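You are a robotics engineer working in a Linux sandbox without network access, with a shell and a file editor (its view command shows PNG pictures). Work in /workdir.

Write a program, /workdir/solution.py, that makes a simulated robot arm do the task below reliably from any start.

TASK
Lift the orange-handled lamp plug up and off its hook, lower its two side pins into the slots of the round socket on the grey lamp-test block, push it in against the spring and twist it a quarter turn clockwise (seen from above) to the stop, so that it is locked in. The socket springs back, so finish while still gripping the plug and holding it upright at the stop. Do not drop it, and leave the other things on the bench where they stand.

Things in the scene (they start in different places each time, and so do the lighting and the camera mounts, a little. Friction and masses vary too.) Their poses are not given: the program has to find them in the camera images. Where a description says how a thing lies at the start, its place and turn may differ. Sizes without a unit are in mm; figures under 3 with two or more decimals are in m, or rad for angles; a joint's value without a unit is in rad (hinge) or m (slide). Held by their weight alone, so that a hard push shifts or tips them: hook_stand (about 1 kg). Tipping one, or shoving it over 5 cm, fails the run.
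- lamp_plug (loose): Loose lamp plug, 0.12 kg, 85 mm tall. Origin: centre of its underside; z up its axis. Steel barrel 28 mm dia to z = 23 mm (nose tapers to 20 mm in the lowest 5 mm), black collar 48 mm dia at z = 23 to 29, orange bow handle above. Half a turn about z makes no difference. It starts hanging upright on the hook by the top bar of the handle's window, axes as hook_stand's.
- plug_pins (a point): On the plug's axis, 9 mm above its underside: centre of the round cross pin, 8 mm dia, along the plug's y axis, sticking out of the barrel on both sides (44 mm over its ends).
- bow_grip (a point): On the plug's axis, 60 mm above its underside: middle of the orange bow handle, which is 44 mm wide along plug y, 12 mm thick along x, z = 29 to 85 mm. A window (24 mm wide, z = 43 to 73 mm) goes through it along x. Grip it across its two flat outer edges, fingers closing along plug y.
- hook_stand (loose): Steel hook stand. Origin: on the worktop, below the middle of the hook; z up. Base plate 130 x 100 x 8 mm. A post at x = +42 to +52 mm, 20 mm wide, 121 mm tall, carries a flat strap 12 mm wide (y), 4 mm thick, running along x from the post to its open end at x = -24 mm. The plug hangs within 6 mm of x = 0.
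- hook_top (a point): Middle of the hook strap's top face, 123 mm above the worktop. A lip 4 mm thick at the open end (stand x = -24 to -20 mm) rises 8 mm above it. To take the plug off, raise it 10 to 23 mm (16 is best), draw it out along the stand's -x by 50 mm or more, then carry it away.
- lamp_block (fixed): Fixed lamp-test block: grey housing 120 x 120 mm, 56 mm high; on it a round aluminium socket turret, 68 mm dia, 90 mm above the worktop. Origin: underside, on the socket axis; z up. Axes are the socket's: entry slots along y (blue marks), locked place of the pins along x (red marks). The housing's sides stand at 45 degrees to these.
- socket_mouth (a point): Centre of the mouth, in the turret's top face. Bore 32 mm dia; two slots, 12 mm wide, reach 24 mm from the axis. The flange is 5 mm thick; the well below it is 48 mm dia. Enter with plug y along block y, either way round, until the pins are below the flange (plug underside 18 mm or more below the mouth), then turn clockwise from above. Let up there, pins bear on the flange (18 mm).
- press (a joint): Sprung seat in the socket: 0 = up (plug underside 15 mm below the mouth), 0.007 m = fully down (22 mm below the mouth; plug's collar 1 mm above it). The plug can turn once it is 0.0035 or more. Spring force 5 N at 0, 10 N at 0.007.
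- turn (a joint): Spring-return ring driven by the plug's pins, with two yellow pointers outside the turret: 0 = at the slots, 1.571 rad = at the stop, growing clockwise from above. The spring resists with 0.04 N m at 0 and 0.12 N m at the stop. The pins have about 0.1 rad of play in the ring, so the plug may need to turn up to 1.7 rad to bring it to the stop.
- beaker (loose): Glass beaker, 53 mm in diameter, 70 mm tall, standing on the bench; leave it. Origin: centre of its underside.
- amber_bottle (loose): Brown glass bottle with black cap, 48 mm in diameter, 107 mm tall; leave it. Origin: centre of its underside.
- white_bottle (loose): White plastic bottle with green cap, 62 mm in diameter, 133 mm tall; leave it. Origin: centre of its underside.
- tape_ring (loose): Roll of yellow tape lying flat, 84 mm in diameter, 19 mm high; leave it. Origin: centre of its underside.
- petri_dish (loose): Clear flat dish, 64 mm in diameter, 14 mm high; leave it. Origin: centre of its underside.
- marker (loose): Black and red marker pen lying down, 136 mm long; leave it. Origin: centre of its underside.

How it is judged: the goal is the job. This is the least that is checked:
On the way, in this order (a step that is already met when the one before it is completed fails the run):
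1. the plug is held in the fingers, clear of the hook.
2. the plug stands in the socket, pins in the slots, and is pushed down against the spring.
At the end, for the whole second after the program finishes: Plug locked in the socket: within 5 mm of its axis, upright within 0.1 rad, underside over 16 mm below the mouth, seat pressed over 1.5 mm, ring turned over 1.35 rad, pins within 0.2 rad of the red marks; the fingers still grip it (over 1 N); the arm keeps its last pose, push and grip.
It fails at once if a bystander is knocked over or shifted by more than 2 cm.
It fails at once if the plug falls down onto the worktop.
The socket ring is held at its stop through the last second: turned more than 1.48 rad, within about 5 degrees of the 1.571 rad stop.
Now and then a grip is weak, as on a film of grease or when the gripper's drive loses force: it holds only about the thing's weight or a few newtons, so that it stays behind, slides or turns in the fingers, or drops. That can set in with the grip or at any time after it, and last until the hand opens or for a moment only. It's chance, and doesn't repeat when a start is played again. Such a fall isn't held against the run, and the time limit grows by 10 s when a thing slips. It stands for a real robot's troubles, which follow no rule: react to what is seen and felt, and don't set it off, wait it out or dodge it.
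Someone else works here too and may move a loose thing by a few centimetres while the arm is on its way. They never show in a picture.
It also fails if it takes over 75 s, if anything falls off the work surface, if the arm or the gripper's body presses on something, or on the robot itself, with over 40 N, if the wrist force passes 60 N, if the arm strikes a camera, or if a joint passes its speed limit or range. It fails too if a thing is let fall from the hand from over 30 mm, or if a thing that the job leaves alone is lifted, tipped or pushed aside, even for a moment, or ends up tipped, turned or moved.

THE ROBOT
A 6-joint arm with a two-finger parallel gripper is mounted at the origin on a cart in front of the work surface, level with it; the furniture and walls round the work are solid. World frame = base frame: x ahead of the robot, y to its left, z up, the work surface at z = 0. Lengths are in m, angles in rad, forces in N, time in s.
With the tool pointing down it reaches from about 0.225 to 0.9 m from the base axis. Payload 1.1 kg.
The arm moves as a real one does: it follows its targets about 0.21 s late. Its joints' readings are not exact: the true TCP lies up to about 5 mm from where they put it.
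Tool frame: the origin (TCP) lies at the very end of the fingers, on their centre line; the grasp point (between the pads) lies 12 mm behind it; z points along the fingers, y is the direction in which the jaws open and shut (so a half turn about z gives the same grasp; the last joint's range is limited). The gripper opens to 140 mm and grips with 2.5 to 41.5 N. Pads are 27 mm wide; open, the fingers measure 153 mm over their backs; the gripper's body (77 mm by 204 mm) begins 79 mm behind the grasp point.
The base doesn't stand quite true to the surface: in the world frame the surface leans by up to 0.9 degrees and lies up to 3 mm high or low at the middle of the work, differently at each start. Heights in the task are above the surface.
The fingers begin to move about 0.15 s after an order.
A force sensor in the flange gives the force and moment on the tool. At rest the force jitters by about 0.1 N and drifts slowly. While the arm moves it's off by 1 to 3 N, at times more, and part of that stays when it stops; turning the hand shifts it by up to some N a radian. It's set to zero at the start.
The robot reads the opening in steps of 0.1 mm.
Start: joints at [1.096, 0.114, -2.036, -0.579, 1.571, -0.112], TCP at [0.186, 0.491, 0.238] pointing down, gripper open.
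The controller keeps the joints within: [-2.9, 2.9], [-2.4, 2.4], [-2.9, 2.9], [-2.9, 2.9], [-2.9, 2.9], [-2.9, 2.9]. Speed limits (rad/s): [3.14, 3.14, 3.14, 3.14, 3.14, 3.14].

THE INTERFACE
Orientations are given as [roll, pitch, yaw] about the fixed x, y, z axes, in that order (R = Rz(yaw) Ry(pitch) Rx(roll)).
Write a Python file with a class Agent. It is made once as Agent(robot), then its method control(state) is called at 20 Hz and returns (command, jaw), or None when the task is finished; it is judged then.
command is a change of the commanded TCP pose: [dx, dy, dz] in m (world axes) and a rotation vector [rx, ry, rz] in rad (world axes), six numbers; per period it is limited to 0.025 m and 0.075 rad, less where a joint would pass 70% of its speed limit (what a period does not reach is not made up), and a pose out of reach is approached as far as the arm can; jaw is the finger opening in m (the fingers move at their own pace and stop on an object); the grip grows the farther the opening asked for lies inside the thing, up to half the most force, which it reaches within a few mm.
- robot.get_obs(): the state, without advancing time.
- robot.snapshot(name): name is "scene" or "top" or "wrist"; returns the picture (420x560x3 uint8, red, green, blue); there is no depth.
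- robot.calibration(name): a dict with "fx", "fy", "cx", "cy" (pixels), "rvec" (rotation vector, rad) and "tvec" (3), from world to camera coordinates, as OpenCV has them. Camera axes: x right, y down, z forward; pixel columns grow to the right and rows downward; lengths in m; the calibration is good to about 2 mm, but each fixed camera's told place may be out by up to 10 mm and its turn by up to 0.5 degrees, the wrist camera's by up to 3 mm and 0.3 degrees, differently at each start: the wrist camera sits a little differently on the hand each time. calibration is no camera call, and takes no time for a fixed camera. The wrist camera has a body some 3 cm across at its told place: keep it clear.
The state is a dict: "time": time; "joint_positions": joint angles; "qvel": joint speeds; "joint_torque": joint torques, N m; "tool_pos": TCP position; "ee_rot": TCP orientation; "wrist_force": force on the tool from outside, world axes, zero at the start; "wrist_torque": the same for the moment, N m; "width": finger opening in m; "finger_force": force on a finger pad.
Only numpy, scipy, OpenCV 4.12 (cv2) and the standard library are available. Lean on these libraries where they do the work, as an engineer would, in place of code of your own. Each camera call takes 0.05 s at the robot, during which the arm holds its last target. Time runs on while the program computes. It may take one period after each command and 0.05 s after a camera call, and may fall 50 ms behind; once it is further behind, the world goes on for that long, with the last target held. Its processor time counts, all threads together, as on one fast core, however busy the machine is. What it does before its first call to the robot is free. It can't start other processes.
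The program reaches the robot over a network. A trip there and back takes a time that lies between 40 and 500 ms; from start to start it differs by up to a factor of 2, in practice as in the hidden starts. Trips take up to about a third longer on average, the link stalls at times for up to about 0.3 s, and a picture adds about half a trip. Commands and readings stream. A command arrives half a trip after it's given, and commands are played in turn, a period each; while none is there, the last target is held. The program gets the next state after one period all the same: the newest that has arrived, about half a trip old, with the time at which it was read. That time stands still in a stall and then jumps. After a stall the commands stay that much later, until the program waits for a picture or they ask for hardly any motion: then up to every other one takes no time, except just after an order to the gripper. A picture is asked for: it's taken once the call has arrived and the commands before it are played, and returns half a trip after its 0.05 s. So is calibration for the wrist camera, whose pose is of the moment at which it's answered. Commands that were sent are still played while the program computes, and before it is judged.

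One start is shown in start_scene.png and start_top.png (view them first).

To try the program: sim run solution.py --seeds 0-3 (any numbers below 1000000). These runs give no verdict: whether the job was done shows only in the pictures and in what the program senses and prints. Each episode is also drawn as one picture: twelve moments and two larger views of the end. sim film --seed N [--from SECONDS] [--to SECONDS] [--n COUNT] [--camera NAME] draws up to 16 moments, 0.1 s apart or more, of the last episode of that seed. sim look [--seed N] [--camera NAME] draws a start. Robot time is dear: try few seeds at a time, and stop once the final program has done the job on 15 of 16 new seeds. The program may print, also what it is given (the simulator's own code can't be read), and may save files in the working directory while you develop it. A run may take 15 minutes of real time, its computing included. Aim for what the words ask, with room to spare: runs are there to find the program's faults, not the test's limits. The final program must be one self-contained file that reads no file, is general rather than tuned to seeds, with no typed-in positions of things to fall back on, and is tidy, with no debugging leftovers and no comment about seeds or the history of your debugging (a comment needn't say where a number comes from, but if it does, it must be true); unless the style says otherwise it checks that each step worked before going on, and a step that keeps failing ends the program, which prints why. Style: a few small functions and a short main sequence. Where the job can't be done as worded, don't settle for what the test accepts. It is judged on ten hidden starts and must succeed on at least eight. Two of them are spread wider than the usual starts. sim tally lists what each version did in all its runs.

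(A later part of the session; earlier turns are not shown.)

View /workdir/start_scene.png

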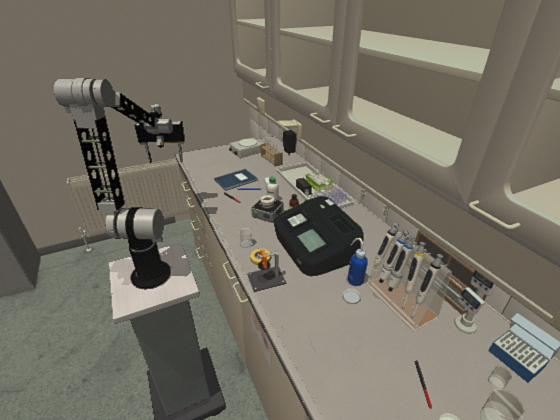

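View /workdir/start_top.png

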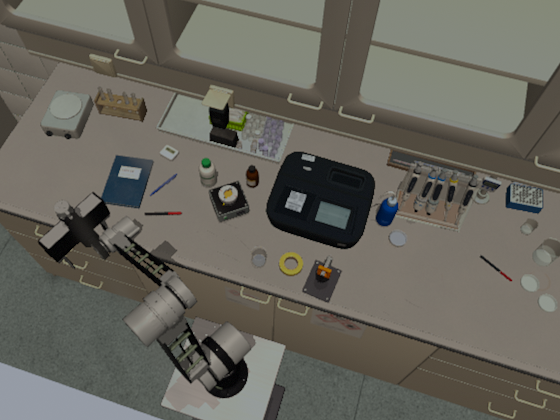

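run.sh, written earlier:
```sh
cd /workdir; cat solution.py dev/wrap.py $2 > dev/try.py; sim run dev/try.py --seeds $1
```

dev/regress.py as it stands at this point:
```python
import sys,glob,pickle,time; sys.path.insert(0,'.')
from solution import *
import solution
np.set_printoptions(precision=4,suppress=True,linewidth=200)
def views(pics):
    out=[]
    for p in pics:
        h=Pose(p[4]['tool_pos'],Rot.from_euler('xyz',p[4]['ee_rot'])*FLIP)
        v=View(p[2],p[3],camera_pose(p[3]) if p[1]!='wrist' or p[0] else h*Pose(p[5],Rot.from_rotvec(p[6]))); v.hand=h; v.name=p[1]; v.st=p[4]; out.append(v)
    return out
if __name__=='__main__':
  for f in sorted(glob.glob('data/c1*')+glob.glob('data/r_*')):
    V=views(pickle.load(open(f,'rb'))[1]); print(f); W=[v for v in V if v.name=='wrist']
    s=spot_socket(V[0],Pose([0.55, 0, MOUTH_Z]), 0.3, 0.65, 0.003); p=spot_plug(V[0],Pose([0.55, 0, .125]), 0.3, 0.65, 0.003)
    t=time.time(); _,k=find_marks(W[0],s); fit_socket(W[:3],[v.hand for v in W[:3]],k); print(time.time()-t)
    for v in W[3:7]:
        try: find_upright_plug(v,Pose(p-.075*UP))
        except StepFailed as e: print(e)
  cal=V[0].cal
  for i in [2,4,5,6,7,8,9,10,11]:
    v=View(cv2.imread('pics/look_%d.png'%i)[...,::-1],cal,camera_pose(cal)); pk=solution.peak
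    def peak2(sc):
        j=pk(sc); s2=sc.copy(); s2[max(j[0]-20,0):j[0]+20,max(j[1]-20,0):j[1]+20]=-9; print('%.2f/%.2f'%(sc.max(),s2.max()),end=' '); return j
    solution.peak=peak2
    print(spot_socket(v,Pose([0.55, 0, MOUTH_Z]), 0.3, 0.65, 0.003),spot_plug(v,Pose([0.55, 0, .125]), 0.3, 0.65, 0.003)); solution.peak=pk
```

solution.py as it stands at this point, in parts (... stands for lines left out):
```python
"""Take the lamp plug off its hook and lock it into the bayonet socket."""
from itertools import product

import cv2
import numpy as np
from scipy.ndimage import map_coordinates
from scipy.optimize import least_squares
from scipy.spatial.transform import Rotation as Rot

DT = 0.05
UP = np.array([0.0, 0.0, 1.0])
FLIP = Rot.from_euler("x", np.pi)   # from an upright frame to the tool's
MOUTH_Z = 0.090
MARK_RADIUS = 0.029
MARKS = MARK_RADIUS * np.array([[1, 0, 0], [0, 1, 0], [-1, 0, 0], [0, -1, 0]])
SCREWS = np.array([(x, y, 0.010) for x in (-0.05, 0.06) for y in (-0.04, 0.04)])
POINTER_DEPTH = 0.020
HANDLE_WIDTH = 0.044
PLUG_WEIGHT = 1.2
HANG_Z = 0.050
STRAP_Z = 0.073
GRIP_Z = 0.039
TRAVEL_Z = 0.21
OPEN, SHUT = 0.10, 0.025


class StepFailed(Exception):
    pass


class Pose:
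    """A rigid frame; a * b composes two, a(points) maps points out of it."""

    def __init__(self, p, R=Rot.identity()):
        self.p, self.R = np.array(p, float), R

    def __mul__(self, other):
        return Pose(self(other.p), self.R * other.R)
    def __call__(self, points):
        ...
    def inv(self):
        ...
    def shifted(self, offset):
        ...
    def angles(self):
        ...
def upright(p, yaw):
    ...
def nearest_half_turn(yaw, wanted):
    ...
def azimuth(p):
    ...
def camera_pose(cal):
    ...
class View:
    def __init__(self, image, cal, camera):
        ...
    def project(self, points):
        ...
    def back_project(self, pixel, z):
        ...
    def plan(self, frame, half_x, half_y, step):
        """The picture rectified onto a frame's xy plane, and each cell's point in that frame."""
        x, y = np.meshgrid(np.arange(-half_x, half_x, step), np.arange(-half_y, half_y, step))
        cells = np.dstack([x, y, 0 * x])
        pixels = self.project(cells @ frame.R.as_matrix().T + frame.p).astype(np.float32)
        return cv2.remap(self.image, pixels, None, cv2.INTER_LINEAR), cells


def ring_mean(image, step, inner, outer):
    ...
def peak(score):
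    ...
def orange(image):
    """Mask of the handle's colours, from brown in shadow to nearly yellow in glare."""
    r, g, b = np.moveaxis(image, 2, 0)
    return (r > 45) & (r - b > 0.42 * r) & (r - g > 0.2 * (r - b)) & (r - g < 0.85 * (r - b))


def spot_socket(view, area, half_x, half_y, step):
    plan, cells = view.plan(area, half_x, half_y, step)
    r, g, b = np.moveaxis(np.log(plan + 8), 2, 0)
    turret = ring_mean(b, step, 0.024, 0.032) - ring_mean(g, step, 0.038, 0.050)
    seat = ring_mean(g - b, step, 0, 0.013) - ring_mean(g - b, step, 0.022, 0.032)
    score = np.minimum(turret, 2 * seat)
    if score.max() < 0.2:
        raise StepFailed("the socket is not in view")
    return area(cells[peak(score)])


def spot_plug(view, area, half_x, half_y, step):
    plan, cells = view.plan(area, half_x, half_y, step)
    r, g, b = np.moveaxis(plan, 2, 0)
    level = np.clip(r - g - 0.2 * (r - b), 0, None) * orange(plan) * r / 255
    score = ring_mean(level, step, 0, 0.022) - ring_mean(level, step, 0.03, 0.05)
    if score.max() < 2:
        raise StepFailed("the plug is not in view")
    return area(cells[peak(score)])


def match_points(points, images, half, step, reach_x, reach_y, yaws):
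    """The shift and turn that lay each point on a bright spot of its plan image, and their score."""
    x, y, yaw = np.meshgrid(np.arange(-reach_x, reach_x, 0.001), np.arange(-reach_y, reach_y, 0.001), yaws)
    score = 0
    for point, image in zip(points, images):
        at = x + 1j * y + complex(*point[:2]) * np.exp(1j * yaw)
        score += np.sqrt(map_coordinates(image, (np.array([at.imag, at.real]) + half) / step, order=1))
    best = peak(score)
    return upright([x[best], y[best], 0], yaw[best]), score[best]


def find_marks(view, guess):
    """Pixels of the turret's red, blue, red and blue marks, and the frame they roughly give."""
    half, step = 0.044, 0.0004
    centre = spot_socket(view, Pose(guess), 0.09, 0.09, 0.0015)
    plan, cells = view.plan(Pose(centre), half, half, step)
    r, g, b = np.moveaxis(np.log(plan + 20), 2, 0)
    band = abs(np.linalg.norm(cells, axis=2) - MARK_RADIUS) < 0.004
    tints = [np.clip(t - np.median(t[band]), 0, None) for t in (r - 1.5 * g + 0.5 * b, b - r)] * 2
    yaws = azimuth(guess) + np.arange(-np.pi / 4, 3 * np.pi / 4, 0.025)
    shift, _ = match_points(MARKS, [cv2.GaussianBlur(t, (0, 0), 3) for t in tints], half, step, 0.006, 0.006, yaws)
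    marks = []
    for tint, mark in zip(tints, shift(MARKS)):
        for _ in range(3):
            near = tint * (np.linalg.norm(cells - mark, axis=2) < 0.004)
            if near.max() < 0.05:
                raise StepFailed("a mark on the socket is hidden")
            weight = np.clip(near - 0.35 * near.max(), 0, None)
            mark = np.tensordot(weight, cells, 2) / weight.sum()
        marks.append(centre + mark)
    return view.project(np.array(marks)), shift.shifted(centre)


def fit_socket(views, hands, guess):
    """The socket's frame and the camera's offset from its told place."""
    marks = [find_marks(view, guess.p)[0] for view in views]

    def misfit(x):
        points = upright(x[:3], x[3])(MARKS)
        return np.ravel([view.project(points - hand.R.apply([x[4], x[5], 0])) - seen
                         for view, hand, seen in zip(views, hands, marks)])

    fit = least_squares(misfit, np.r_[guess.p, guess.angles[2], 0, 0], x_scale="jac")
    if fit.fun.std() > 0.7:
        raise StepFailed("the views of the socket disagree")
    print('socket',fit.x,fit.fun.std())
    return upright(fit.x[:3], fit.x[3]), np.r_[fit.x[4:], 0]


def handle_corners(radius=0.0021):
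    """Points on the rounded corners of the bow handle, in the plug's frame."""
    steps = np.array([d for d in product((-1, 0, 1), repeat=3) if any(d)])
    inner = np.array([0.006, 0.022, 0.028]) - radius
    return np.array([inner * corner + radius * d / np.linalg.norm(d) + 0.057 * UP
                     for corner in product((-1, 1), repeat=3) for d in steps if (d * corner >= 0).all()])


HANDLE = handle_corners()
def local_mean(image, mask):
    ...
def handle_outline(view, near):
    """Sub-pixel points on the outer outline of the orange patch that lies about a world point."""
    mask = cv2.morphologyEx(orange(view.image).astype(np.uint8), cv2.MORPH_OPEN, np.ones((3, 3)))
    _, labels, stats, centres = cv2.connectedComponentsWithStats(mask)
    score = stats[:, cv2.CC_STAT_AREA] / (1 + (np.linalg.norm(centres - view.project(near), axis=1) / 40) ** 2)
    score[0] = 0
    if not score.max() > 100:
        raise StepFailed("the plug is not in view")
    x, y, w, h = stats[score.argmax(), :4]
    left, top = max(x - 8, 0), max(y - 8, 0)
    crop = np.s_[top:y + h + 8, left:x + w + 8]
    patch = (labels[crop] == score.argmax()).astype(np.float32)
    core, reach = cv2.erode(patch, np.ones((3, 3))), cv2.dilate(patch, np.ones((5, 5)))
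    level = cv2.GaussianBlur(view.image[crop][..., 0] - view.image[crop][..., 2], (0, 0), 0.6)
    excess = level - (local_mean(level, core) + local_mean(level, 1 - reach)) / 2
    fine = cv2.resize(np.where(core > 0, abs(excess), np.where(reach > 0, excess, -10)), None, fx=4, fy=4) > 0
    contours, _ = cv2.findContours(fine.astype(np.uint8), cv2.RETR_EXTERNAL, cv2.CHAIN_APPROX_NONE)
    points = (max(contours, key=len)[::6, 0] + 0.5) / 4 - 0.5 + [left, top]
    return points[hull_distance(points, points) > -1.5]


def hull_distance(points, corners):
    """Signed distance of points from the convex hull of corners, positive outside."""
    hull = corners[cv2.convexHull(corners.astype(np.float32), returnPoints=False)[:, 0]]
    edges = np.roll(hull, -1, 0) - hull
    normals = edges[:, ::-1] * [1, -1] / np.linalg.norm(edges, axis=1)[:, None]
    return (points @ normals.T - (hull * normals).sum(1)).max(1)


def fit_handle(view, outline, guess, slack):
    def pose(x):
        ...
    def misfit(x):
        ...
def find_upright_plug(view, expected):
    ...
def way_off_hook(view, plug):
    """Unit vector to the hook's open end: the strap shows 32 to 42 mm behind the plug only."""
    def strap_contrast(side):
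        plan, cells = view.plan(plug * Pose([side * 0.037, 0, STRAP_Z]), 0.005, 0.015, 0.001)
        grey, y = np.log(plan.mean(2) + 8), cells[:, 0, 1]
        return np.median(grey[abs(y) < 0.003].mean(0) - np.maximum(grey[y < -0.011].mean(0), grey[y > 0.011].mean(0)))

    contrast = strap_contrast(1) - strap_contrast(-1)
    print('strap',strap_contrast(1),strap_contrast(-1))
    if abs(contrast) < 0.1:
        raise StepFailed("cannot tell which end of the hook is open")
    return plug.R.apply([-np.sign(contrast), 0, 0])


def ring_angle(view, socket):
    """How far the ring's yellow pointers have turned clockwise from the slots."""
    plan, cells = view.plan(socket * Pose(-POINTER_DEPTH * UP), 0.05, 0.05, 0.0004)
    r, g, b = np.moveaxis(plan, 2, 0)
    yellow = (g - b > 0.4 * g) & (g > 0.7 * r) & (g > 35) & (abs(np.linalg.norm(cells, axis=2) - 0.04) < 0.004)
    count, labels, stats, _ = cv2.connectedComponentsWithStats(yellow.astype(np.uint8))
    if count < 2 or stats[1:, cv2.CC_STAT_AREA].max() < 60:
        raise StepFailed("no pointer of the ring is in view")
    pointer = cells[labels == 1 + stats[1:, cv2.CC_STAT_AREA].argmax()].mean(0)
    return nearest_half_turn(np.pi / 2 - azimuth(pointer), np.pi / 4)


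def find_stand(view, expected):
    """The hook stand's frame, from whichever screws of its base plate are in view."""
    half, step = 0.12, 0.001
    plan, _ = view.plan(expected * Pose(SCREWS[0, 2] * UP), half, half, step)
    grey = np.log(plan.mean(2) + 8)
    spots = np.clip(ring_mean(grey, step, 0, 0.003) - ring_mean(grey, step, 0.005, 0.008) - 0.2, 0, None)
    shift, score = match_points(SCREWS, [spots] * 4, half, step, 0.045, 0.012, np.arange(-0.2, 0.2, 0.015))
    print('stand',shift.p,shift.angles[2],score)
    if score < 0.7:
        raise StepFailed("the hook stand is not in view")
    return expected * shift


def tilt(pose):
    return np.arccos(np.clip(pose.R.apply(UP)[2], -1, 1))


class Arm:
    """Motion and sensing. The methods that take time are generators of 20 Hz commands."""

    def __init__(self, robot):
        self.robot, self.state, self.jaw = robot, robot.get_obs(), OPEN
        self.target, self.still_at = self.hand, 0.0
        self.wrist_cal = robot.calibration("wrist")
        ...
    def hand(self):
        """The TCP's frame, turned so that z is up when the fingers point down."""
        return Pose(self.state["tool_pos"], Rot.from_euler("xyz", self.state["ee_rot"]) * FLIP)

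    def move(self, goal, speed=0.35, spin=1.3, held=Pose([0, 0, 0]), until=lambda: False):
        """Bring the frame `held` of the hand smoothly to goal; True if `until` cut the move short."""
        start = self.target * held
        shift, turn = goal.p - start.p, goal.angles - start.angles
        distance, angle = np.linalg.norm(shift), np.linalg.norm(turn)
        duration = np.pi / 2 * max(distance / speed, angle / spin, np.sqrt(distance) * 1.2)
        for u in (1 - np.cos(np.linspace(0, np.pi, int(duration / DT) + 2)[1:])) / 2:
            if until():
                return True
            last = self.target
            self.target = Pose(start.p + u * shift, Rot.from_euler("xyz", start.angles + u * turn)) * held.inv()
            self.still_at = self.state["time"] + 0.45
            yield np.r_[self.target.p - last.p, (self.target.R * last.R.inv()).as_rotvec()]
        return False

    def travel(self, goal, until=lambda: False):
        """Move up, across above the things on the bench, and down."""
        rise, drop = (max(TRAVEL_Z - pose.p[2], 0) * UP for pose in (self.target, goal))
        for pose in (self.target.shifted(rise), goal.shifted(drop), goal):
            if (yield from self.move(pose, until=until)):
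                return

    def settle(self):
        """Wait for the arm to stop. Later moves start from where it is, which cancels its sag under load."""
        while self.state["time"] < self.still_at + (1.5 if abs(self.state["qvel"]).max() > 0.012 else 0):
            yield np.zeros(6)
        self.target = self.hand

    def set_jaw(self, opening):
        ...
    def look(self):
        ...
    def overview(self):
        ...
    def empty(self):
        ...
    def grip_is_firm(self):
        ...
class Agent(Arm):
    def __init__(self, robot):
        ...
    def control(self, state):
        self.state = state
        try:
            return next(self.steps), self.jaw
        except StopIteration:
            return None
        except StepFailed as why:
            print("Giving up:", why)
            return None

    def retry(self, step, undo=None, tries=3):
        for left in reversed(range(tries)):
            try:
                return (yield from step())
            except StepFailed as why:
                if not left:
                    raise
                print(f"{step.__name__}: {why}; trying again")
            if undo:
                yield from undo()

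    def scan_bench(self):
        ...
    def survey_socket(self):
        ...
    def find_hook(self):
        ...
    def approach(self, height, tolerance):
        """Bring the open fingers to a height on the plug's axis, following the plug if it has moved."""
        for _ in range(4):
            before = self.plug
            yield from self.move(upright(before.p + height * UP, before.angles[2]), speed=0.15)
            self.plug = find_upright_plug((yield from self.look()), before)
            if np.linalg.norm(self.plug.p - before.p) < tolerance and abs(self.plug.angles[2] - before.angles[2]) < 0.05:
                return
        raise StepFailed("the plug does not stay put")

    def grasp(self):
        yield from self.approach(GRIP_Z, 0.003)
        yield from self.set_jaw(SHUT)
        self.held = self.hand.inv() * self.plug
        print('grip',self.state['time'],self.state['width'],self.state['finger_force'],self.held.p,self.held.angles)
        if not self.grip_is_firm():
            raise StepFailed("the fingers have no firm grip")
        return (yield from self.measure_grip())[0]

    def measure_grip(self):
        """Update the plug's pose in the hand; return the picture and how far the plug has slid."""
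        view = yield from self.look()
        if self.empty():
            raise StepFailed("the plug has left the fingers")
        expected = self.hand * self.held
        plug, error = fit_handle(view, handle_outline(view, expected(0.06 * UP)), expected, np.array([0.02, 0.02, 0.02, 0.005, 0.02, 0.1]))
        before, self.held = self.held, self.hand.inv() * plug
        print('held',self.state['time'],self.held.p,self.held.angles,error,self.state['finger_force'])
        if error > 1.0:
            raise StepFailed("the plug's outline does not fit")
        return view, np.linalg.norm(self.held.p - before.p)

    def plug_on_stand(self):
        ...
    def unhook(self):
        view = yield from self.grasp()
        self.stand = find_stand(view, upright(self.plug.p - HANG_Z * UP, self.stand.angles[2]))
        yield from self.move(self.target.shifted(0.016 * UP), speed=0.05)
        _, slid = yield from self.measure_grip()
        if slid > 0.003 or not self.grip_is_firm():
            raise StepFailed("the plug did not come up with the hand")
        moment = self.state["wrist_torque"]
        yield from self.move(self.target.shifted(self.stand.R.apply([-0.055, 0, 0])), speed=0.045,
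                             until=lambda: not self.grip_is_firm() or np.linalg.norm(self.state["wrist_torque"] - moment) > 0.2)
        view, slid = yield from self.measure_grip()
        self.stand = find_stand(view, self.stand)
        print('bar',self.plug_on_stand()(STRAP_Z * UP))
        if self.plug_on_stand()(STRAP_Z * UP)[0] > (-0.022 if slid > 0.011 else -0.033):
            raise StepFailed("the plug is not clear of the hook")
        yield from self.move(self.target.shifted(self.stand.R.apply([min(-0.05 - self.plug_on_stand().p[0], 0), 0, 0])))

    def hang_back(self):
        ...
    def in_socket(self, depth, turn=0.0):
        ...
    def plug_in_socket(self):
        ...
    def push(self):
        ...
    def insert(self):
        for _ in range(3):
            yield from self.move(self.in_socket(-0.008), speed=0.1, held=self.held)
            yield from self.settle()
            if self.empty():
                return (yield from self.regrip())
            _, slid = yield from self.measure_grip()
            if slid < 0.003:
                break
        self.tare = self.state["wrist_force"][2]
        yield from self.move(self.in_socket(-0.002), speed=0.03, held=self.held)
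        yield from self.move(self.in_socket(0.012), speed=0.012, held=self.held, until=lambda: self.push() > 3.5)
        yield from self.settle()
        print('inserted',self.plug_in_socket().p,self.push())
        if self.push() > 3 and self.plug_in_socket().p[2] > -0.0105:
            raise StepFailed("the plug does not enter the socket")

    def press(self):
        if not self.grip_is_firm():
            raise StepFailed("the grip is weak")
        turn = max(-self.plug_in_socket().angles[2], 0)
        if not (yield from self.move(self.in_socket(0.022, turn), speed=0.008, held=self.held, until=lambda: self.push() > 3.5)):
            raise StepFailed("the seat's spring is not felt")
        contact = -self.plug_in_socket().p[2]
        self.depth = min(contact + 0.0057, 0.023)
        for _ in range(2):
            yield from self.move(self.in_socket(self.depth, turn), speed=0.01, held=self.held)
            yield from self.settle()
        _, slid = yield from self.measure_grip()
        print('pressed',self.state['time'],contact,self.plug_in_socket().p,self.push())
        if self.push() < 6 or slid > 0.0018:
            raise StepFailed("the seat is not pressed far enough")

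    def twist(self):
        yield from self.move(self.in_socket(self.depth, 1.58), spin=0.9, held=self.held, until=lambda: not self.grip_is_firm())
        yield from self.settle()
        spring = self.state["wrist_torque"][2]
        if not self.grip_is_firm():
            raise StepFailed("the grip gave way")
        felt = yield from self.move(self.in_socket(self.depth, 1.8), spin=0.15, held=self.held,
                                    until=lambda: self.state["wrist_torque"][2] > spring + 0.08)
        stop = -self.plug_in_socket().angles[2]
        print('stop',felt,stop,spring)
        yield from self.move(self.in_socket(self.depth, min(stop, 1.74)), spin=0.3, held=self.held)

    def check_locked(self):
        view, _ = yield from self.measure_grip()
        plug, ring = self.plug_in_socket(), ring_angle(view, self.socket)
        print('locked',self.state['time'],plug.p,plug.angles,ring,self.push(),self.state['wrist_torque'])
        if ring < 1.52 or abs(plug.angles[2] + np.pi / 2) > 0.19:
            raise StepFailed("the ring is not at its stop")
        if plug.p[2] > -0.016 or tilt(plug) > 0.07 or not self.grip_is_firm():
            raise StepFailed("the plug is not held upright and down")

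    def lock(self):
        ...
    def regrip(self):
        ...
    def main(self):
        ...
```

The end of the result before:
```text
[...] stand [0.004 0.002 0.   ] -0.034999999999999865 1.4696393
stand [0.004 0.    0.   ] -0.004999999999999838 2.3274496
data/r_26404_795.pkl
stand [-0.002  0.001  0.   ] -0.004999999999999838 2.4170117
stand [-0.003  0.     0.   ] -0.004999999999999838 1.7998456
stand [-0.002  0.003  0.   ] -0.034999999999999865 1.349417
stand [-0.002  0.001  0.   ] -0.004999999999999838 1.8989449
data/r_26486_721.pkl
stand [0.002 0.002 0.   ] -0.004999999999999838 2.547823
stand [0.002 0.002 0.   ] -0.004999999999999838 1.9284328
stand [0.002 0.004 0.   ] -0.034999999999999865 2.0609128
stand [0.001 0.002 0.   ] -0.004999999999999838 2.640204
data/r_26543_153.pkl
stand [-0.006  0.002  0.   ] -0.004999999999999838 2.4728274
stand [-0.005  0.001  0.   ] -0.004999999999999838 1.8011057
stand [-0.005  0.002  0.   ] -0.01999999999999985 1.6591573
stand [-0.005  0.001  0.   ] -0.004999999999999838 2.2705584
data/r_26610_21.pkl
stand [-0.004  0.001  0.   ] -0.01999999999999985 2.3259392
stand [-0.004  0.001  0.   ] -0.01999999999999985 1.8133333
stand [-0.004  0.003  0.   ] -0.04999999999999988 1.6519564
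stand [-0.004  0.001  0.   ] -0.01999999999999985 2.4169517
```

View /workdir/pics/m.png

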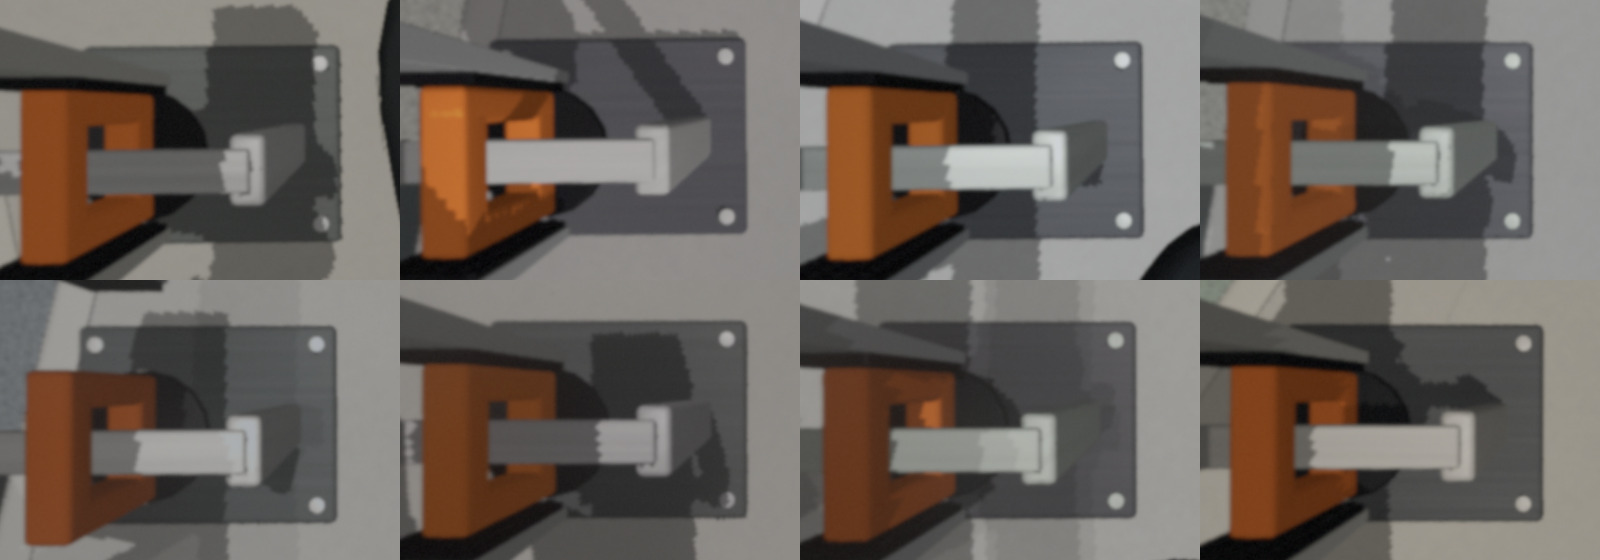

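```bash
cd /workdir; cp solution.py dev/solution_v2.py; cat > solution.py <<'E'
"""Take the lamp plug off its hook and lock it into the bayonet socket.

The top camera gives rough places; the wrist camera measures socket, plug and stand, and the
plug's pose in the hand after each step. The seat and the stop are found by touch.
Units are m, rad, N and s.
"""
from itertools import product

import cv2
import numpy as np
from scipy.ndimage import map_coordinates
from scipy.optimize import least_squares
from scipy.spatial.transform import Rotation as Rot

DT = 0.05
UP = np.array([0.0, 0.0, 1.0])
FLIP = Rot.from_euler("x", np.pi)

# The things' geometry, each in its own frame.
MOUTH_Z, SEAT_DEPTH, POINTER_DEPTH = 0.090, 0.015, 0.020
MARK_RADIUS = 0.029
MARKS = MARK_RADIUS * np.array([[1, 0, 0], [0, 1, 0], [-1, 0, 0], [0, -1, 0]])
SCREWS = np.array([(x, y, 0.010) for x in (-0.05, 0.06) for y in (-0.04, 0.04)])
HANG_Z = 0.050          # the hanging plug's underside above the worktop
BAR_Z = 0.073           # underside of the handle's top bar, which rests on the strap
HANDLE_WIDTH, PLUG_WEIGHT = 0.044, 1.2

GRIP_Z = 0.039          # fingertips above the plug's underside
TRAVEL_Z = 0.21
WIDE, OPEN, SHUT = 0.13, 0.10, 0.025
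TOUCH = 3.5             # force that counts as a contact


class StepFailed(Exception):
    pass


def require(condition, otherwise):
    if not condition:
        raise StepFailed(otherwise)


# ---------------------------------------------------------------- geometry

class Pose:
    """A rigid frame; a * b composes two, a(points) maps points out of it."""

    def __init__(self, p=(0, 0, 0), R=Rot.identity()):
        self.p, self.R = np.array(p, float), R

    def __mul__(self, other):
        return Pose(self(other.p), self.R * other.R)

    def __call__(self, points):
        return self.R.apply(points) + self.p

    def inv(self):
        return Pose(-self.R.inv().apply(self.p), self.R.inv())

    def shifted(self, offset):
        return Pose(self.p + offset, self.R)

    @property
    def angles(self):
        return self.R.as_euler("xyz")

    @property
    def yaw(self):
        return self.angles[2]


def upright(p, yaw):
    return Pose(p, Rot.from_euler("z", yaw))


def nearest_half_turn(yaw, wanted):
    return wanted + (yaw - wanted + np.pi / 2) % np.pi - np.pi / 2


def azimuth(p):
    return np.arctan2(p[1], p[0])


def camera_pose(cal):
    return Pose(np.ravel(cal["tvec"]), Rot.from_rotvec(np.ravel(cal["rvec"]))).inv()


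class View:
    """A picture with the pose of its camera."""

    def __init__(self, image, cal, camera):
        self.image, self.camera = image.astype(np.float32), camera
        K = np.array([[cal["fx"], 0, cal["cx"]], [0, cal["fy"], cal["cy"]], [0, 0, 1]])
        self.P = K @ np.c_[camera.inv().R.as_matrix(), camera.inv().p]

    def project(self, points):
        q = points @ self.P[:, :3].T + self.P[:, 3]
        return q[..., :2] / q[..., 2:]

    def back_project(self, pixel, z):
        ray = np.linalg.solve(self.P[:, :3], np.r_[pixel, 1])
        return self.camera.p + ray * (z - self.camera.p[2]) / ray[2]

    def plan(self, frame, half_x, half_y, step):
        """The picture rectified onto a frame's xy plane, and each cell's point in that frame."""
        x, y = np.meshgrid(np.arange(-half_x, half_x, step), np.arange(-half_y, half_y, step))
        cells = np.dstack([x, y, 0 * x])
        pixels = self.project(cells @ frame.R.as_matrix().T + frame.p).astype(np.float32)
        return cv2.remap(self.image, pixels, None, cv2.INTER_LINEAR), cells


# ---------------------------------------------------------------- image tools

def ring_mean(image, step, inner, outer):
    n = int(outer / step) + 1
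    r = np.hypot(*np.mgrid[-n:n + 1, -n:n + 1]) * step
    kernel = ((r >= inner) & (r < outer)).astype(np.float32)
    return cv2.filter2D(image, -1, kernel / kernel.sum())


def local_mean(image, mask):
    return cv2.GaussianBlur(image * mask, (0, 0), 2.5) / (cv2.GaussianBlur(mask, (0, 0), 2.5) + 1e-9)


def peak(score):
    return np.unravel_index(score.argmax(), score.shape)


def match_points(points, images, half, step, reach_x, reach_y, yaws):
    """The shift and turn that lay each point on a bright spot of its plan image, and their score."""
    x, y, yaw = np.meshgrid(np.arange(-reach_x, reach_x, 0.001), np.arange(-reach_y, reach_y, 0.001), yaws)
    score = 0
    for point, image in zip(points, images):
        at = x + 1j * y + complex(*point[:2]) * np.exp(1j * yaw)
        score += np.sqrt(map_coordinates(image, (np.array([at.imag, at.real]) + half) / step, order=1))
    best = peak(score)
    return upright([x[best], y[best], 0], yaw[best]), score[best]


def hull_distance(points, corners):
    """Signed distance of points from the convex hull of corners, positive outside."""
    hull = corners[cv2.convexHull(corners.astype(np.float32), returnPoints=False)[:, 0]]
    edges = np.roll(hull, -1, 0) - hull
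    normals = edges[:, ::-1] * [1, -1] / np.linalg.norm(edges, axis=1)[:, None]
    return (points @ normals.T - (hull * normals).sum(1)).max(1)


# ---------------------------------------------------------------- seeing the socket

def spot_socket(view, middle, half_x, half_y, step):
    """Rough place of the mouth: a brass seat in a bright ring on a dark housing."""
    plan, cells = view.plan(Pose(middle), half_x, half_y, step)
    _, g, b = np.moveaxis(np.log(plan + 8), 2, 0)
    turret = ring_mean(b, step, 0.024, 0.032) - ring_mean(g, step, 0.038, 0.050)
    seat = ring_mean(g - b, step, 0, 0.013) - ring_mean(g - b, step, 0.022, 0.032)
    score = np.minimum(turret, 2 * seat)
    require(score.max() > 0.3, "the socket is not in view")
    return middle + cells[peak(score)]


def find_marks(view, guess, yaw_range):
    """Pixels of the turret's red, blue, red and blue marks, and the frame they roughly give."""
    half, step = 0.044, 0.0004
    centre = spot_socket(view, guess.p, 0.09, 0.09, 0.0015)
    plan, cells = view.plan(Pose(centre), half, half, step)
    r, g, b = np.moveaxis(np.log(plan + 20), 2, 0)
    band = abs(np.linalg.norm(cells, axis=2) - MARK_RADIUS) < 0.004
    tints = [np.clip(t - np.median(t[band]), 0, None) for t in (r - 1.5 * g + 0.5 * b, b - r)] * 2
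    yaws = guess.yaw + np.arange(-yaw_range, yaw_range, 0.025)
    shift, _ = match_points(MARKS, [cv2.GaussianBlur(t, (0, 0), 3) for t in tints], half, step, 0.006, 0.006, yaws)
    marks = []
    for tint, mark in zip(tints, shift(MARKS)):
        for _ in range(3):
            near = tint * (np.linalg.norm(cells - mark, axis=2) < 0.004)
            require(near.max() > 0.05, "a mark on the socket is hidden")
            weight = np.clip(near - 0.35 * near.max(), 0, None)
            mark = np.tensordot(weight, cells, 2) / weight.sum()
        marks.append(centre + mark)
    return view.project(np.array(marks)), shift.shifted(centre)


def fit_socket(views, hands, guess):
    """From views at different hand yaws: the mouth's frame and the camera's offset from its told place."""
    marks = [find_marks(view, guess, 0.2)[0] for view in views]

    def misfit(x):
        points = upright(x[:3], x[3])(MARKS)
        return np.ravel([view.project(points - hand.R.apply([x[4], x[5], 0])) - seen
                         for view, hand, seen in zip(views, hands, marks)])

    fit = least_squares(misfit, np.r_[guess.p, guess.yaw, 0, 0], x_scale="jac")
    require(fit.fun.std() < 0.7, "the views of the socket disagree")
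    return upright(fit.x[:3], fit.x[3]), np.r_[fit.x[4:], 0]


def ring_angle(view, socket):
    """How far the ring's yellow pointers have turned clockwise from the slots."""
    plan, cells = view.plan(socket * Pose(-POINTER_DEPTH * UP), 0.05, 0.05, 0.0004)
    r, g, b = np.moveaxis(plan, 2, 0)
    yellow = (g - b > 0.35 * g) & (g > 0.7 * r) & (g > 35) & (abs(np.linalg.norm(cells, axis=2) - 0.04) < 0.004)
    count, labels, stats, _ = cv2.connectedComponentsWithStats(yellow.astype(np.uint8))
    areas = stats[1:, cv2.CC_STAT_AREA]
    require(count > 1 and areas.max() > 60, "no pointer of the ring is in view")
    return nearest_half_turn(np.pi / 2 - azimuth(cells[labels == 1 + areas.argmax()].mean(0)), np.pi / 4)


# ---------------------------------------------------------------- seeing the plug and its stand

def orange(image):
    """Mask of the handle's colours, from brown in shadow to nearly yellow in glare."""
    r, g, b = np.moveaxis(image, 2, 0)
    return (r > 45) & (r - b > 0.42 * r) & (r - g > 0.2 * (r - b)) & (r - g < 0.85 * (r - b))


def spot_handle(view, middle, half_x, half_y, step):
    """Rough place of the handle: the brightest small orange spot."""
    plan, cells = view.plan(Pose(middle), half_x, half_y, step)
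    r, g, b = np.moveaxis(plan, 2, 0)
    level = (r - g - 0.2 * (r - b)) * orange(plan) * r / 255
    score = ring_mean(level, step, 0, 0.022) - ring_mean(level, step, 0.03, 0.05)
    require(score.max() > 2, "the plug is not in view")
    return middle + cells[peak(score)]


def handle_corners(radius=0.0021):
    """Points on the rounded corners of the bow handle, in the plug's frame."""
    steps = np.array([d for d in product((-1, 0, 1), repeat=3) if any(d)])
    inner = np.array([0.012, HANDLE_WIDTH, 0.056]) / 2 - radius
    return np.array([inner * corner + radius * d / np.linalg.norm(d) + 0.057 * UP
                     for corner in product((-1, 1), repeat=3) for d in steps if (d * corner >= 0).all()])


HANDLE = handle_corners()


def handle_outline(view, plug):
    """Sub-pixel points on the unhidden outline of the orange patch near the plug's expected pose."""
    mask = cv2.morphologyEx(orange(view.image).astype(np.uint8), cv2.MORPH_OPEN, np.ones((3, 3)))
    _, labels, stats, centres = cv2.connectedComponentsWithStats(mask)
    away = np.linalg.norm(centres - view.project(plug(HANDLE.mean(0))), axis=1)
    score = np.r_[0, stats[1:, cv2.CC_STAT_AREA] / (1 + (away[1:] / 50) ** 2)]
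    require(score.max() > 80, "the plug is not in view")
    x, y, w, h = stats[score.argmax(), :4]
    left, top = max(x - 8, 0), max(y - 8, 0)
    crop = np.s_[top:y + h + 8, left:x + w + 8]
    patch = (labels[crop] == score.argmax()).astype(np.float32)
    core, reach = cv2.erode(patch, np.ones((3, 3))), cv2.dilate(patch, np.ones((5, 5)))
    level = cv2.GaussianBlur(view.image[crop][..., 0] - view.image[crop][..., 2], (0, 0), 0.6)
    excess = level - (local_mean(level, core) + local_mean(level, 1 - reach)) / 2
    fine = cv2.resize(np.where(core > 0, abs(excess), np.where(reach > 0, excess, -10)), None, fx=4, fy=4) > 0
    contours, _ = cv2.findContours(fine.astype(np.uint8), cv2.RETR_EXTERNAL, cv2.CHAIN_APPROX_NONE)
    points = (max(contours, key=len)[::6, 0] + 0.5) / 4 - 0.5 + [left, top]
    return points[hull_distance(points, points) > -1.5]


def fit_plug(view, outline, guess, slack):
    """The plug's pose that explains the outline; slack says how far each coordinate may leave the guess."""
    def pose(x):
        return guess * Pose(x[:3], Rot.from_rotvec(x[3:]))

    def misfit(x):
        return np.r_[hull_distance(outline, view.project(pose(x)(HANDLE))), x / slack]

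    fit = least_squares(misfit, np.zeros(6), x_scale=[0.001] * 3 + [0.02] * 3, max_nfev=25, ftol=1e-4)
    require(np.mean(fit.fun[:-6] ** 2) < 1.0, "the orange outline does not fit the plug")
    return pose(fit.x)


def find_upright_plug(view, expected):
    outline = handle_outline(view, expected)
    points = np.array([view.back_project(q, expected.p[2] + BAR_Z) for q in outline])
    thin_axis = np.linalg.eigh(np.cov(points[:, :2].T))[1][:, 0]
    guess = upright(points.mean(0) - BAR_Z * UP, nearest_half_turn(azimuth(thin_axis), expected.yaw))
    plug = fit_plug(view, outline, guess, [0.05, 0.05, 0.005, 0.001, 0.001, 1])
    require(abs(plug.p[2] - expected.p[2]) < 0.025, "the plug is not at the height where it should be")
    return upright(plug.p, plug.yaw)


def post_bearing(view, plug):
    """Direction from the hanging plug to the post: only on that side does the strap reach out 37 mm."""
    def strap_contrast(side):
        plan, cells = view.plan(plug * Pose([side * 0.037, 0, BAR_Z]), 0.005, 0.015, 0.001)
        grey, y = np.log(plan.mean(2) + 8), cells[:, 0, 1]
        beside = np.maximum(grey[y < -0.011].mean(0), grey[y > 0.011].mean(0))
        return np.median(grey[abs(y) < 0.003].mean(0) - beside)

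    ahead, behind = strap_contrast(1), strap_contrast(-1)
    require(max(ahead, behind) > 0.15 and abs(ahead - behind) > 0.1, "cannot tell which end of the hook is open")
    return plug.yaw + np.pi * (behind > ahead)


def find_stand(view, expected):
    """The hook stand's frame, from whichever screws of its base plate are in view."""
    half, step = 0.12, 0.001
    plan, _ = view.plan(expected * Pose(SCREWS[0, 2] * UP), half, half, step)
    grey = np.log(plan.mean(2) + 8)
    spots = np.clip(ring_mean(grey, step, 0, 0.003) - ring_mean(grey, step, 0.005, 0.008) - 0.1, 0, None)
    shift, score = match_points(SCREWS, [spots] * 4, half, step, 0.045, 0.012, np.linspace(-0.2, 0.2, 29))
    require(score > 0.8, "the hook stand is not in view")
    return expected * shift


# ---------------------------------------------------------------- the robot

class Arm:
    """Motion and sensing. The methods that take time are generators of 20 Hz commands."""

    def __init__(self, robot):
        self.robot, self.state, self.jaw = robot, robot.get_obs(), OPEN
        self.target, self.still_at = self.hand, 0.0
        self.wrist_cal = robot.calibration("wrist")
        self.mount = self.hand.inv() * camera_pose(self.wrist_cal)

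    @property
    def hand(self):
        """The TCP's frame, turned so that z is up when the fingers point down."""
        return Pose(self.state["tool_pos"], Rot.from_euler("xyz", self.state["ee_rot"]) * FLIP)

    def empty(self):
        return self.state["width"] < HANDLE_WIDTH - 0.012

    def weak(self):
        return abs(self.state["width"] - HANDLE_WIDTH) > 0.001 or self.state["finger_force"] < 18.5

    def move(self, goal, speed=0.35, spin=1.3, held=Pose(), until=lambda: False):
        """Bring the frame `held` of the hand smoothly to goal; True if `until` cut the move short."""
        start = self.target * held
        shift, turn = goal.p - start.p, goal.angles - start.angles
        distance = np.linalg.norm(shift)
        duration = np.pi / 2 * max(distance / speed, np.linalg.norm(turn) / spin, 1.2 * np.sqrt(distance))
        for u in (1 - np.cos(np.linspace(0, np.pi, int(duration / DT) + 2)[1:])) / 2:
            if until():
                return True
            last, self.still_at = self.target, self.state["time"] + 0.45
            self.target = Pose(start.p + u * shift, Rot.from_euler("xyz", start.angles + u * turn)) * held.inv()
            yield np.r_[self.target.p - last.p, (self.target.R * last.R.inv()).as_rotvec()]
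        return False

    def shift(self, offset, **options):
        return self.move(self.target.shifted(offset), **options)

    def travel(self, goal, until=lambda: False):
        """Move up, across above the things on the bench, and down."""
        rise, drop = (max(TRAVEL_Z - pose.p[2], 0) * UP for pose in (self.target, goal))
        for pose in (self.target.shifted(rise), goal.shifted(drop), goal):
            yield from self.move(pose, until=until)

    def settle(self):
        """Wait for the arm to stop. Later moves start from where it is, which cancels its sag under load."""
        while self.state["time"] < self.still_at + (1.5 if abs(self.state["qvel"]).max() > 0.012 else 0):
            yield np.zeros(6)
        self.target = self.hand

    def set_jaw(self, opening):
        yield from self.settle()
        self.jaw, deadline = opening, self.state["time"] + 2
        while abs(self.state["width"] - opening) > 0.003 and self.state["time"] < deadline:
            if opening == SHUT and self.state["finger_force"] > 2:
                break
            yield np.zeros(6)
        self.still_at = self.state["time"] + 0.2
        yield from self.settle()

    def look(self):
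        yield from self.settle()
        image = self.robot.snapshot("wrist")
        self.state = self.robot.get_obs()
        self.target = self.hand
        return View(image, self.wrist_cal, self.hand * self.mount)


def retry(step, undo=None, tries=3):
    for left in reversed(range(tries)):
        try:
            return (yield from step())
        except StepFailed as why:
            if not left:
                raise
            print(f"{step.__name__}: {why}; trying again")
        if undo:
            yield from undo()


class Agent(Arm):
    def __init__(self, robot):
        super().__init__(robot)
        self.socket = self.stand = self.plug = None     # world frames; plug is where it last hung or stood
        self.held = None                                # the plug's frame in the hand
        self.tare = 0.0
        self.steps = self.main()

    def control(self, state):
        self.state = state
        try:
            return next(self.steps), self.jaw
        except StopIteration:
            return None
        except StepFailed as why:
            print("Giving up:", why)
            return None

    def main(self):
        self.scan_bench()
        yield from retry(self.survey_socket)
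        yield from retry(self.find_hook)
        yield from retry(self.unhook, undo=self.hang_back, tries=4)
        yield from self.carry()
        yield from retry(self.insert)
        yield from retry(self.lock, undo=self.regrip)

    # finding things

    def scan_bench(self):
        """Search the reachable bench while the arm is still out of the top camera's way."""
        cal = self.robot.calibration("top")
        view = View(self.robot.snapshot("top"), cal, camera_pose(cal))
        middle, extent = np.array([0.55, 0, 0]), (0.3, 0.65, 0.003)
        self.socket = Pose(spot_socket(view, middle + MOUTH_Z * UP, *extent))
        self.plug = Pose(spot_handle(view, middle + (HANG_Z + BAR_Z) * UP, *extent) - BAR_Z * UP)

    def survey_socket(self):
        """Measure the socket from where the twist ends and starts; this also calibrates the camera."""
        rough, bearing = self.socket.p, azimuth(self.socket.p)
        yield from self.travel(upright(rough + 0.09 * UP, bearing))
        _, socket = find_marks((yield from self.look()), upright(rough, bearing + np.pi / 4), np.pi / 2)
        views, hands = [], []
        for turn in (-np.pi / 2, 0):
            yield from self.move(socket * upright(0.05 * UP, turn))
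            views.append((yield from self.look()))
            hands.append(self.hand)
        self.socket, offset = fit_socket(views, hands, socket)
        self.mount = self.mount.shifted(offset)

    def find_hook(self):
        """Look down on the plug, see which way the hook opens, and line the fingers up above it."""
        self.jaw = WIDE
        yield from self.travel(Pose([self.plug.p[0] - 0.06, self.plug.p[1], TRAVEL_Z]))
        view = yield from self.look()
        self.plug = find_upright_plug(view, upright(self.plug.p, azimuth(self.plug.p) / 2))
        self.stand = upright(self.plug.p - HANG_Z * UP, post_bearing(view, self.plug))
        yield from self.approach(0.105, 0.008)

    # holding the plug

    def approach(self, height, tolerance):
        """Bring the open fingers to a height on the plug's axis, following the plug if it has moved."""
        for _ in range(4):
            before = self.plug
            yield from self.move(before.shifted(height * UP), speed=0.15)
            view = yield from self.look()
            self.plug = find_upright_plug(view, before)
            if np.linalg.norm(self.plug.p - before.p) < tolerance and abs(self.plug.yaw - before.yaw) < 0.05:
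                return view
        raise StepFailed("the plug does not stay put")

    def close_hand(self):
        self.held = self.hand.inv() * self.plug
        yield from self.set_jaw(SHUT)
        require(not self.weak(), "the fingers have no firm grip")
        yield from self.measure_grip()

    def measure_grip(self):
        """Update the plug's pose in the hand; return the picture and how far the plug has slid."""
        view = yield from self.look()
        require(not self.empty(), "the plug has left the fingers")
        before = self.hand * self.held
        plug = fit_plug(view, handle_outline(view, before), before, [0.02, 0.02, 0.02, 0.005, 0.02, 0.1])
        self.held = self.hand.inv() * plug
        return view, np.linalg.norm(plug.p - before.p)

    def plug_in(self, frame):
        return frame.inv() * self.hand * self.held

    # the hook

    def unhook(self):
        view = yield from self.approach(GRIP_Z, 0.003)
        expected = upright(self.plug.p - HANG_Z * UP, nearest_half_turn(self.plug.yaw, self.stand.yaw))
        self.stand = find_stand(view, expected)
        yield from self.close_hand()
        yield from self.shift(0.016 * UP, speed=0.05)
        _, slid = yield from self.measure_grip()
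        require(slid < 0.003 and not self.weak(), "the plug did not come up with the hand")
        yield from self.draw_out()

    def draw_out(self):
        """Slide off the strap, stopping at once if the grip weakens or the plug snags the lip."""
        moment = self.state["wrist_torque"]

        def trouble():
            return self.weak() or np.linalg.norm(self.state["wrist_torque"] - moment) > 0.2

        yield from self.shift(self.stand.R.apply([-0.056, 0, 0]), speed=0.045, until=trouble)
        view, slid = yield from self.measure_grip()
        self.stand = find_stand(view, self.stand)
        along = self.plug_in(self.stand)(BAR_Z * UP)[0]
        below_lip = slid > 0.011    # then the bar is wholly on one side of the lip
        require(along < (-0.022 if below_lip else -0.033), "the plug is not clear of the hook")
        yield from self.shift(self.stand.R.apply([min(-0.05 - along, 0), 0, 0]))

    def hang_back(self):
        """Set the plug down on the middle of the strap and let go; if it is not in hand, look for it anew."""
        if self.jaw != SHUT or self.empty():
            yield from self.set_jaw(WIDE)
            yield from retry(self.find_hook)
            return
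        x, y, z = self.plug_in(self.stand)(BAR_Z * UP)
        back = max(-0.004 - x, 0)
        yield from self.shift(self.stand.R.apply([back, 0, 0]), speed=0.045)
        yield from self.shift(min(HANG_Z + BAR_Z + 0.002 - z, 0) * UP, speed=0.05)
        yield from self.set_jaw(OPEN)
        self.plug = upright(self.stand([x + back, y, HANG_Z]), self.plug.yaw)

    def carry(self):
        yield from self.travel(self.socket * Pose(0.02 * UP) * self.held.inv(), until=self.empty)
        above_socket = np.linalg.norm(self.plug_in(self.socket).p[:2]) < 0.02
        require(above_socket or not self.empty(), "the plug fell from the fingers on the way")

    # the socket

    def guide(self, depth, turn=0.0, **options):
        """Move the held plug to a depth below the mouth and a clockwise turn from the slots."""
        return self.move(self.socket * upright(-depth * UP, -turn), held=self.held, **options)

    def depth(self):
        return -self.plug_in(self.socket).p[2]

    def turn(self):
        return -self.plug_in(self.socket).yaw

    def push(self):
        return self.state["wrist_force"][2] - self.tare

    def touching(self):
        return self.push() > TOUCH

    def insert(self):
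        """Lower the pins into the slots, to just above the seat."""
        for _ in range(3):
            yield from self.guide(-0.008, speed=0.1)
            yield from self.settle()
            if self.empty():
                return (yield from self.regrip())
            _, slid = yield from self.measure_grip()
            if slid < 0.003:
                break
        self.tare = self.state["wrist_force"][2]
        yield from self.guide(-0.002, speed=0.03)
        blocked = yield from self.guide(0.012, speed=0.012, until=self.touching)
        yield from self.settle()
        require(self.depth() > 0.0105 or not (blocked or self.touching()), "the plug does not enter the socket")

    def lock(self):
        depth = yield from self.press()
        yield from self.twist(depth)
        yield from self.check_locked()

    def press(self):
        """Feel for the seat and push it most of the way down; return the depth to hold."""
        require(not self.weak(), "the grip is weak")
        turn = max(self.turn(), 0)
        require((yield from self.guide(0.022, turn, speed=0.008, until=self.touching)), "the seat is not felt")
        depth = min(self.depth() + 0.0057, 0.023)
        for _ in range(2):
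            yield from self.guide(depth, turn, speed=0.01)
            yield from self.settle()
        _, slid = yield from self.measure_grip()
        require(self.push() > 6 and slid < 0.0018, "the seat is not pressed far enough")
        return depth

    def twist(self, depth):
        """Turn most of the way, creep on until the stop is felt, and rest against it."""
        require(not (yield from self.guide(depth, 1.58, spin=0.9, until=self.weak)), "the grip gave way")
        yield from self.settle()
        spring = self.state["wrist_torque"][2]
        yield from self.guide(depth, 1.8, spin=0.15, until=lambda: self.state["wrist_torque"][2] > spring + 0.08)
        yield from self.guide(depth, min(self.turn() - 0.008, 1.73), spin=0.3)

    def check_locked(self):
        view, _ = yield from self.measure_grip()
        plug, ring = self.plug_in(self.socket), ring_angle(view, self.socket)
        off_axis, tilt = np.linalg.norm(plug.p[:2]), np.linalg.norm(plug.angles[:2])
        require(ring > 1.52 and abs(self.turn() - np.pi / 2) < 0.19, "the ring is not at its stop")
        require(off_axis < 0.004 and tilt < 0.07 and self.depth() > 0.0165, "the plug is not upright and down")
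        require(not self.weak(), "the grip is weak")
        print(f"Locked: ring {ring:.3f} rad, plug {self.turn():.3f} rad, {1000 * self.depth():.1f} mm deep, "
              f"{1000 * off_axis:.1f} mm off axis, tilt {tilt:.3f} rad, push {self.push():.1f} N")

    def regrip(self):
        """Ease the springs back, leave the plug standing in the socket and take hold of it again."""
        if not self.empty():
            yield from self.guide(self.depth(), spin=0.9)
            yield from self.guide(SEAT_DEPTH - 0.001, speed=0.02)
        yield from retry(self.grasp_in_socket)

    def grasp_in_socket(self):
        yield from self.set_jaw(OPEN)
        self.plug = find_upright_plug((yield from self.look()), self.socket.shifted(-SEAT_DEPTH * UP))
        require(np.linalg.norm((self.plug.p - self.socket.p)[:2]) < 0.008, "the plug is not in the socket")
        self.tare = self.state["wrist_force"][2] - PLUG_WEIGHT
        yield from self.approach(GRIP_Z, 0.003)
        yield from self.close_hand()
E
python3 -m pyflakes solution.py 2>/dev/null; python3 -c "import solution"; wc solution.py
cat >> dev/wrap.py <<'E'
    def measure_grip(s):
        r=yield from super().measure_grip(); print('held %.1f'%s.state['time'],s.held.p,s.held.angles,'f %.1f'%s.state['finger_force']); return r
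    def draw_out(s):
        print('stand before',s.stand.p,s.stand.yaw,s.plug.yaw)
        try: yield from super().draw_out()
        finally: print('stand after',s.stand.p,s.stand.yaw,s.plug_in(s.stand).p)
E
cat > dev/inj2.py <<'E'
_B=Agent
class Agent(_B):
    def scan_bench(s):
        super().scan_bench(); s.plug=s.plug.shifted(OFF1)
    def unhook(s):
        if not hasattr(s,'_u'): s._u=1; s.plug=s.plug.shifted(OFF2)
        yield from super().unhook()
    def control(s,st):
        c=super().control(st)
        if c is None or s.held is None: return c
        if not hasattr(s,'_t') and s.jaw==SHUT:
            q=s.plug_in(s.socket); near=np.linalg.norm(q.p[:2])<.01; b=s.plug_in(s.stand).p
            if {'draw':not near and b[2]>.063 and s.stand.inv()(s.target.p)[0]<s.stand.inv()(s.plug.p)[0]-.002,'hover':near and q.p[2]<.014}[MODE]:
                s._t=st['time']; print('inject',MODE,s._t)
        if hasattr(s,'_t') and s.jaw==SHUT and st['time']<s._t+.7: c=(c[0],.0455 if MODE=='draw' else .05)
        return c
E
(echo "MODE='draw';OFF1=[-.045,.02,0];OFF2=[0,.03,0]"; cat dev/inj2.py) > dev/a.py; bash dev/run.sh 20 dev/a.py
(echo "MODE='hover';OFF1=[.03,-.035,0];OFF2=[.04,0,0]"; cat dev/inj2.py) > dev/a.py; bash dev/run.sh 21 dev/a.py
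```

```text
  602  3220 26828 solution.py
seed 20: ran (54.49 s, 0.06 s of it while the program computed)
  peaks (forces smoothed over 0.04 s; joint_speed as a share of its limit): {'wrist_N': 8.52, 'joint_speed': 0.4}
  printed:
    id 26869_545
    unhook: the fingers have no firm grip; trying again
    held 23.2 [ 0.0007 -0.0001 -0.0379] [-0.0011 -0.0003 -0.0007] f 20.7
    held 24.7 [ 0.0008 -0.0001 -0.0378] [-0.0013 -0.002  -0.0017] f 20.7
    stand before [ 0.5214 -0.4285  0.0028] -0.20627330874280994 -0.20627330874280983
    inject draw 24.9333
    held 26.1 [ 0.009  -0.0008 -0.0533] [-0.0048  0.0011  0.0067] f 20.7
    stand after [ 0.5218 -0.4265  0.0028] -0.2348447373142385 [-0.0018 -0.0032  0.0515]
    unhook: the plug is not clear of the hook; trying again
    held 30.1 [-0.0001 -0.0001 -0.0381] [-0.0018 -0.0002  0.0024] f 20.7
    held 31.5 [-0.0002 -0.0001 -0.0382] [-0.0018 -0.0004  0.0016] f 20.7
    stand before [ 0.521  -0.4278  0.0024] -0.20316723977251572 -0.20316723977251588
    held 34.4 [-0.     -0.0002 -0.0382] [-0.0033 -0.0025  0.0018] f 20.7
    stand after [ 0.521  -0.4278  0.0024] -0.20316723977251572 [-0.0573 -0.0017  0.0672]
    held 39.9 [ 0.0003 -0.0001 -0.0379] [-0.0016 -0.0075  0.0008] f 20.7
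    held 45.6 [ 0.0003 -0.0003 -0.0379] [-0.0033 -0.0079  0.0017] f 20.8
    held 52.1 [ 0.0003 -0.0001 -0.0379] [-0.0011 -0.0072  0.0002] f 20.7
    Locked: ring 1.571 rad, plug 1.711 rad, 20.2 mm deep, 0.7 mm off axis, tilt 0.005 rad, push 8.2 N
seed 20 drawn, picture: /workdir/pics/film_30_20.png
1 run
seed 21: ran (47.37 s, 0.11 s of it while the program computed)
  peaks (forces smoothed over 0.04 s; joint_speed as a share of its limit): {'wrist_N': 8.39, 'joint_speed': 0.4}
  printed:
    id 26935_503
    unhook: the orange outline does not fit the plug; trying again
    held 22.2 [-0.0005 -0.0001 -0.038 ] [-0.0074  0.0188  0.0065] f 20.7
    held 23.4 [-0.0004 -0.0003 -0.0379] [-0.0103  0.019   0.0059] f 20.7
    stand before [ 0.5133 -0.4367  0.0018] -0.4338072659741114 -0.4338072659741114
    held 26.1 [-0.0005 -0.0004 -0.038 ] [-0.0116  0.0203  0.0089] f 20.7
    stand after [ 0.5133 -0.4367  0.0018] -0.4338072659741114 [-0.053   0.0015  0.0683]
    inject hover 30.6
    held 31.1 [-0.001  -0.0002 -0.0546] [-0.0218  0.0074 -0.0021] f 0.0
    held 32.2 [-0.0009 -0.0017 -0.0727] [-0.0263  0.0101  0.0017] f 20.7
    held 33.3 [-0.0011 -0.0017 -0.0726] [-0.0268  0.016   0.0027] f 20.7
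    held 39.0 [-0.0009 -0.002  -0.0725] [-0.0297  0.0106  0.0001] f 20.8
    held 45.2 [-0.0005 -0.0017 -0.0718] [-0.0259  0.0103 -0.0027] f 20.8
    Locked: ring 1.592 rad, plug 1.730 rad, 20.9 mm deep, 0.5 mm off axis, tilt 0.006 rad, push 9.4 N
seed 21 drawn, picture: /workdir/pics/film_31_21.png
1 run
```

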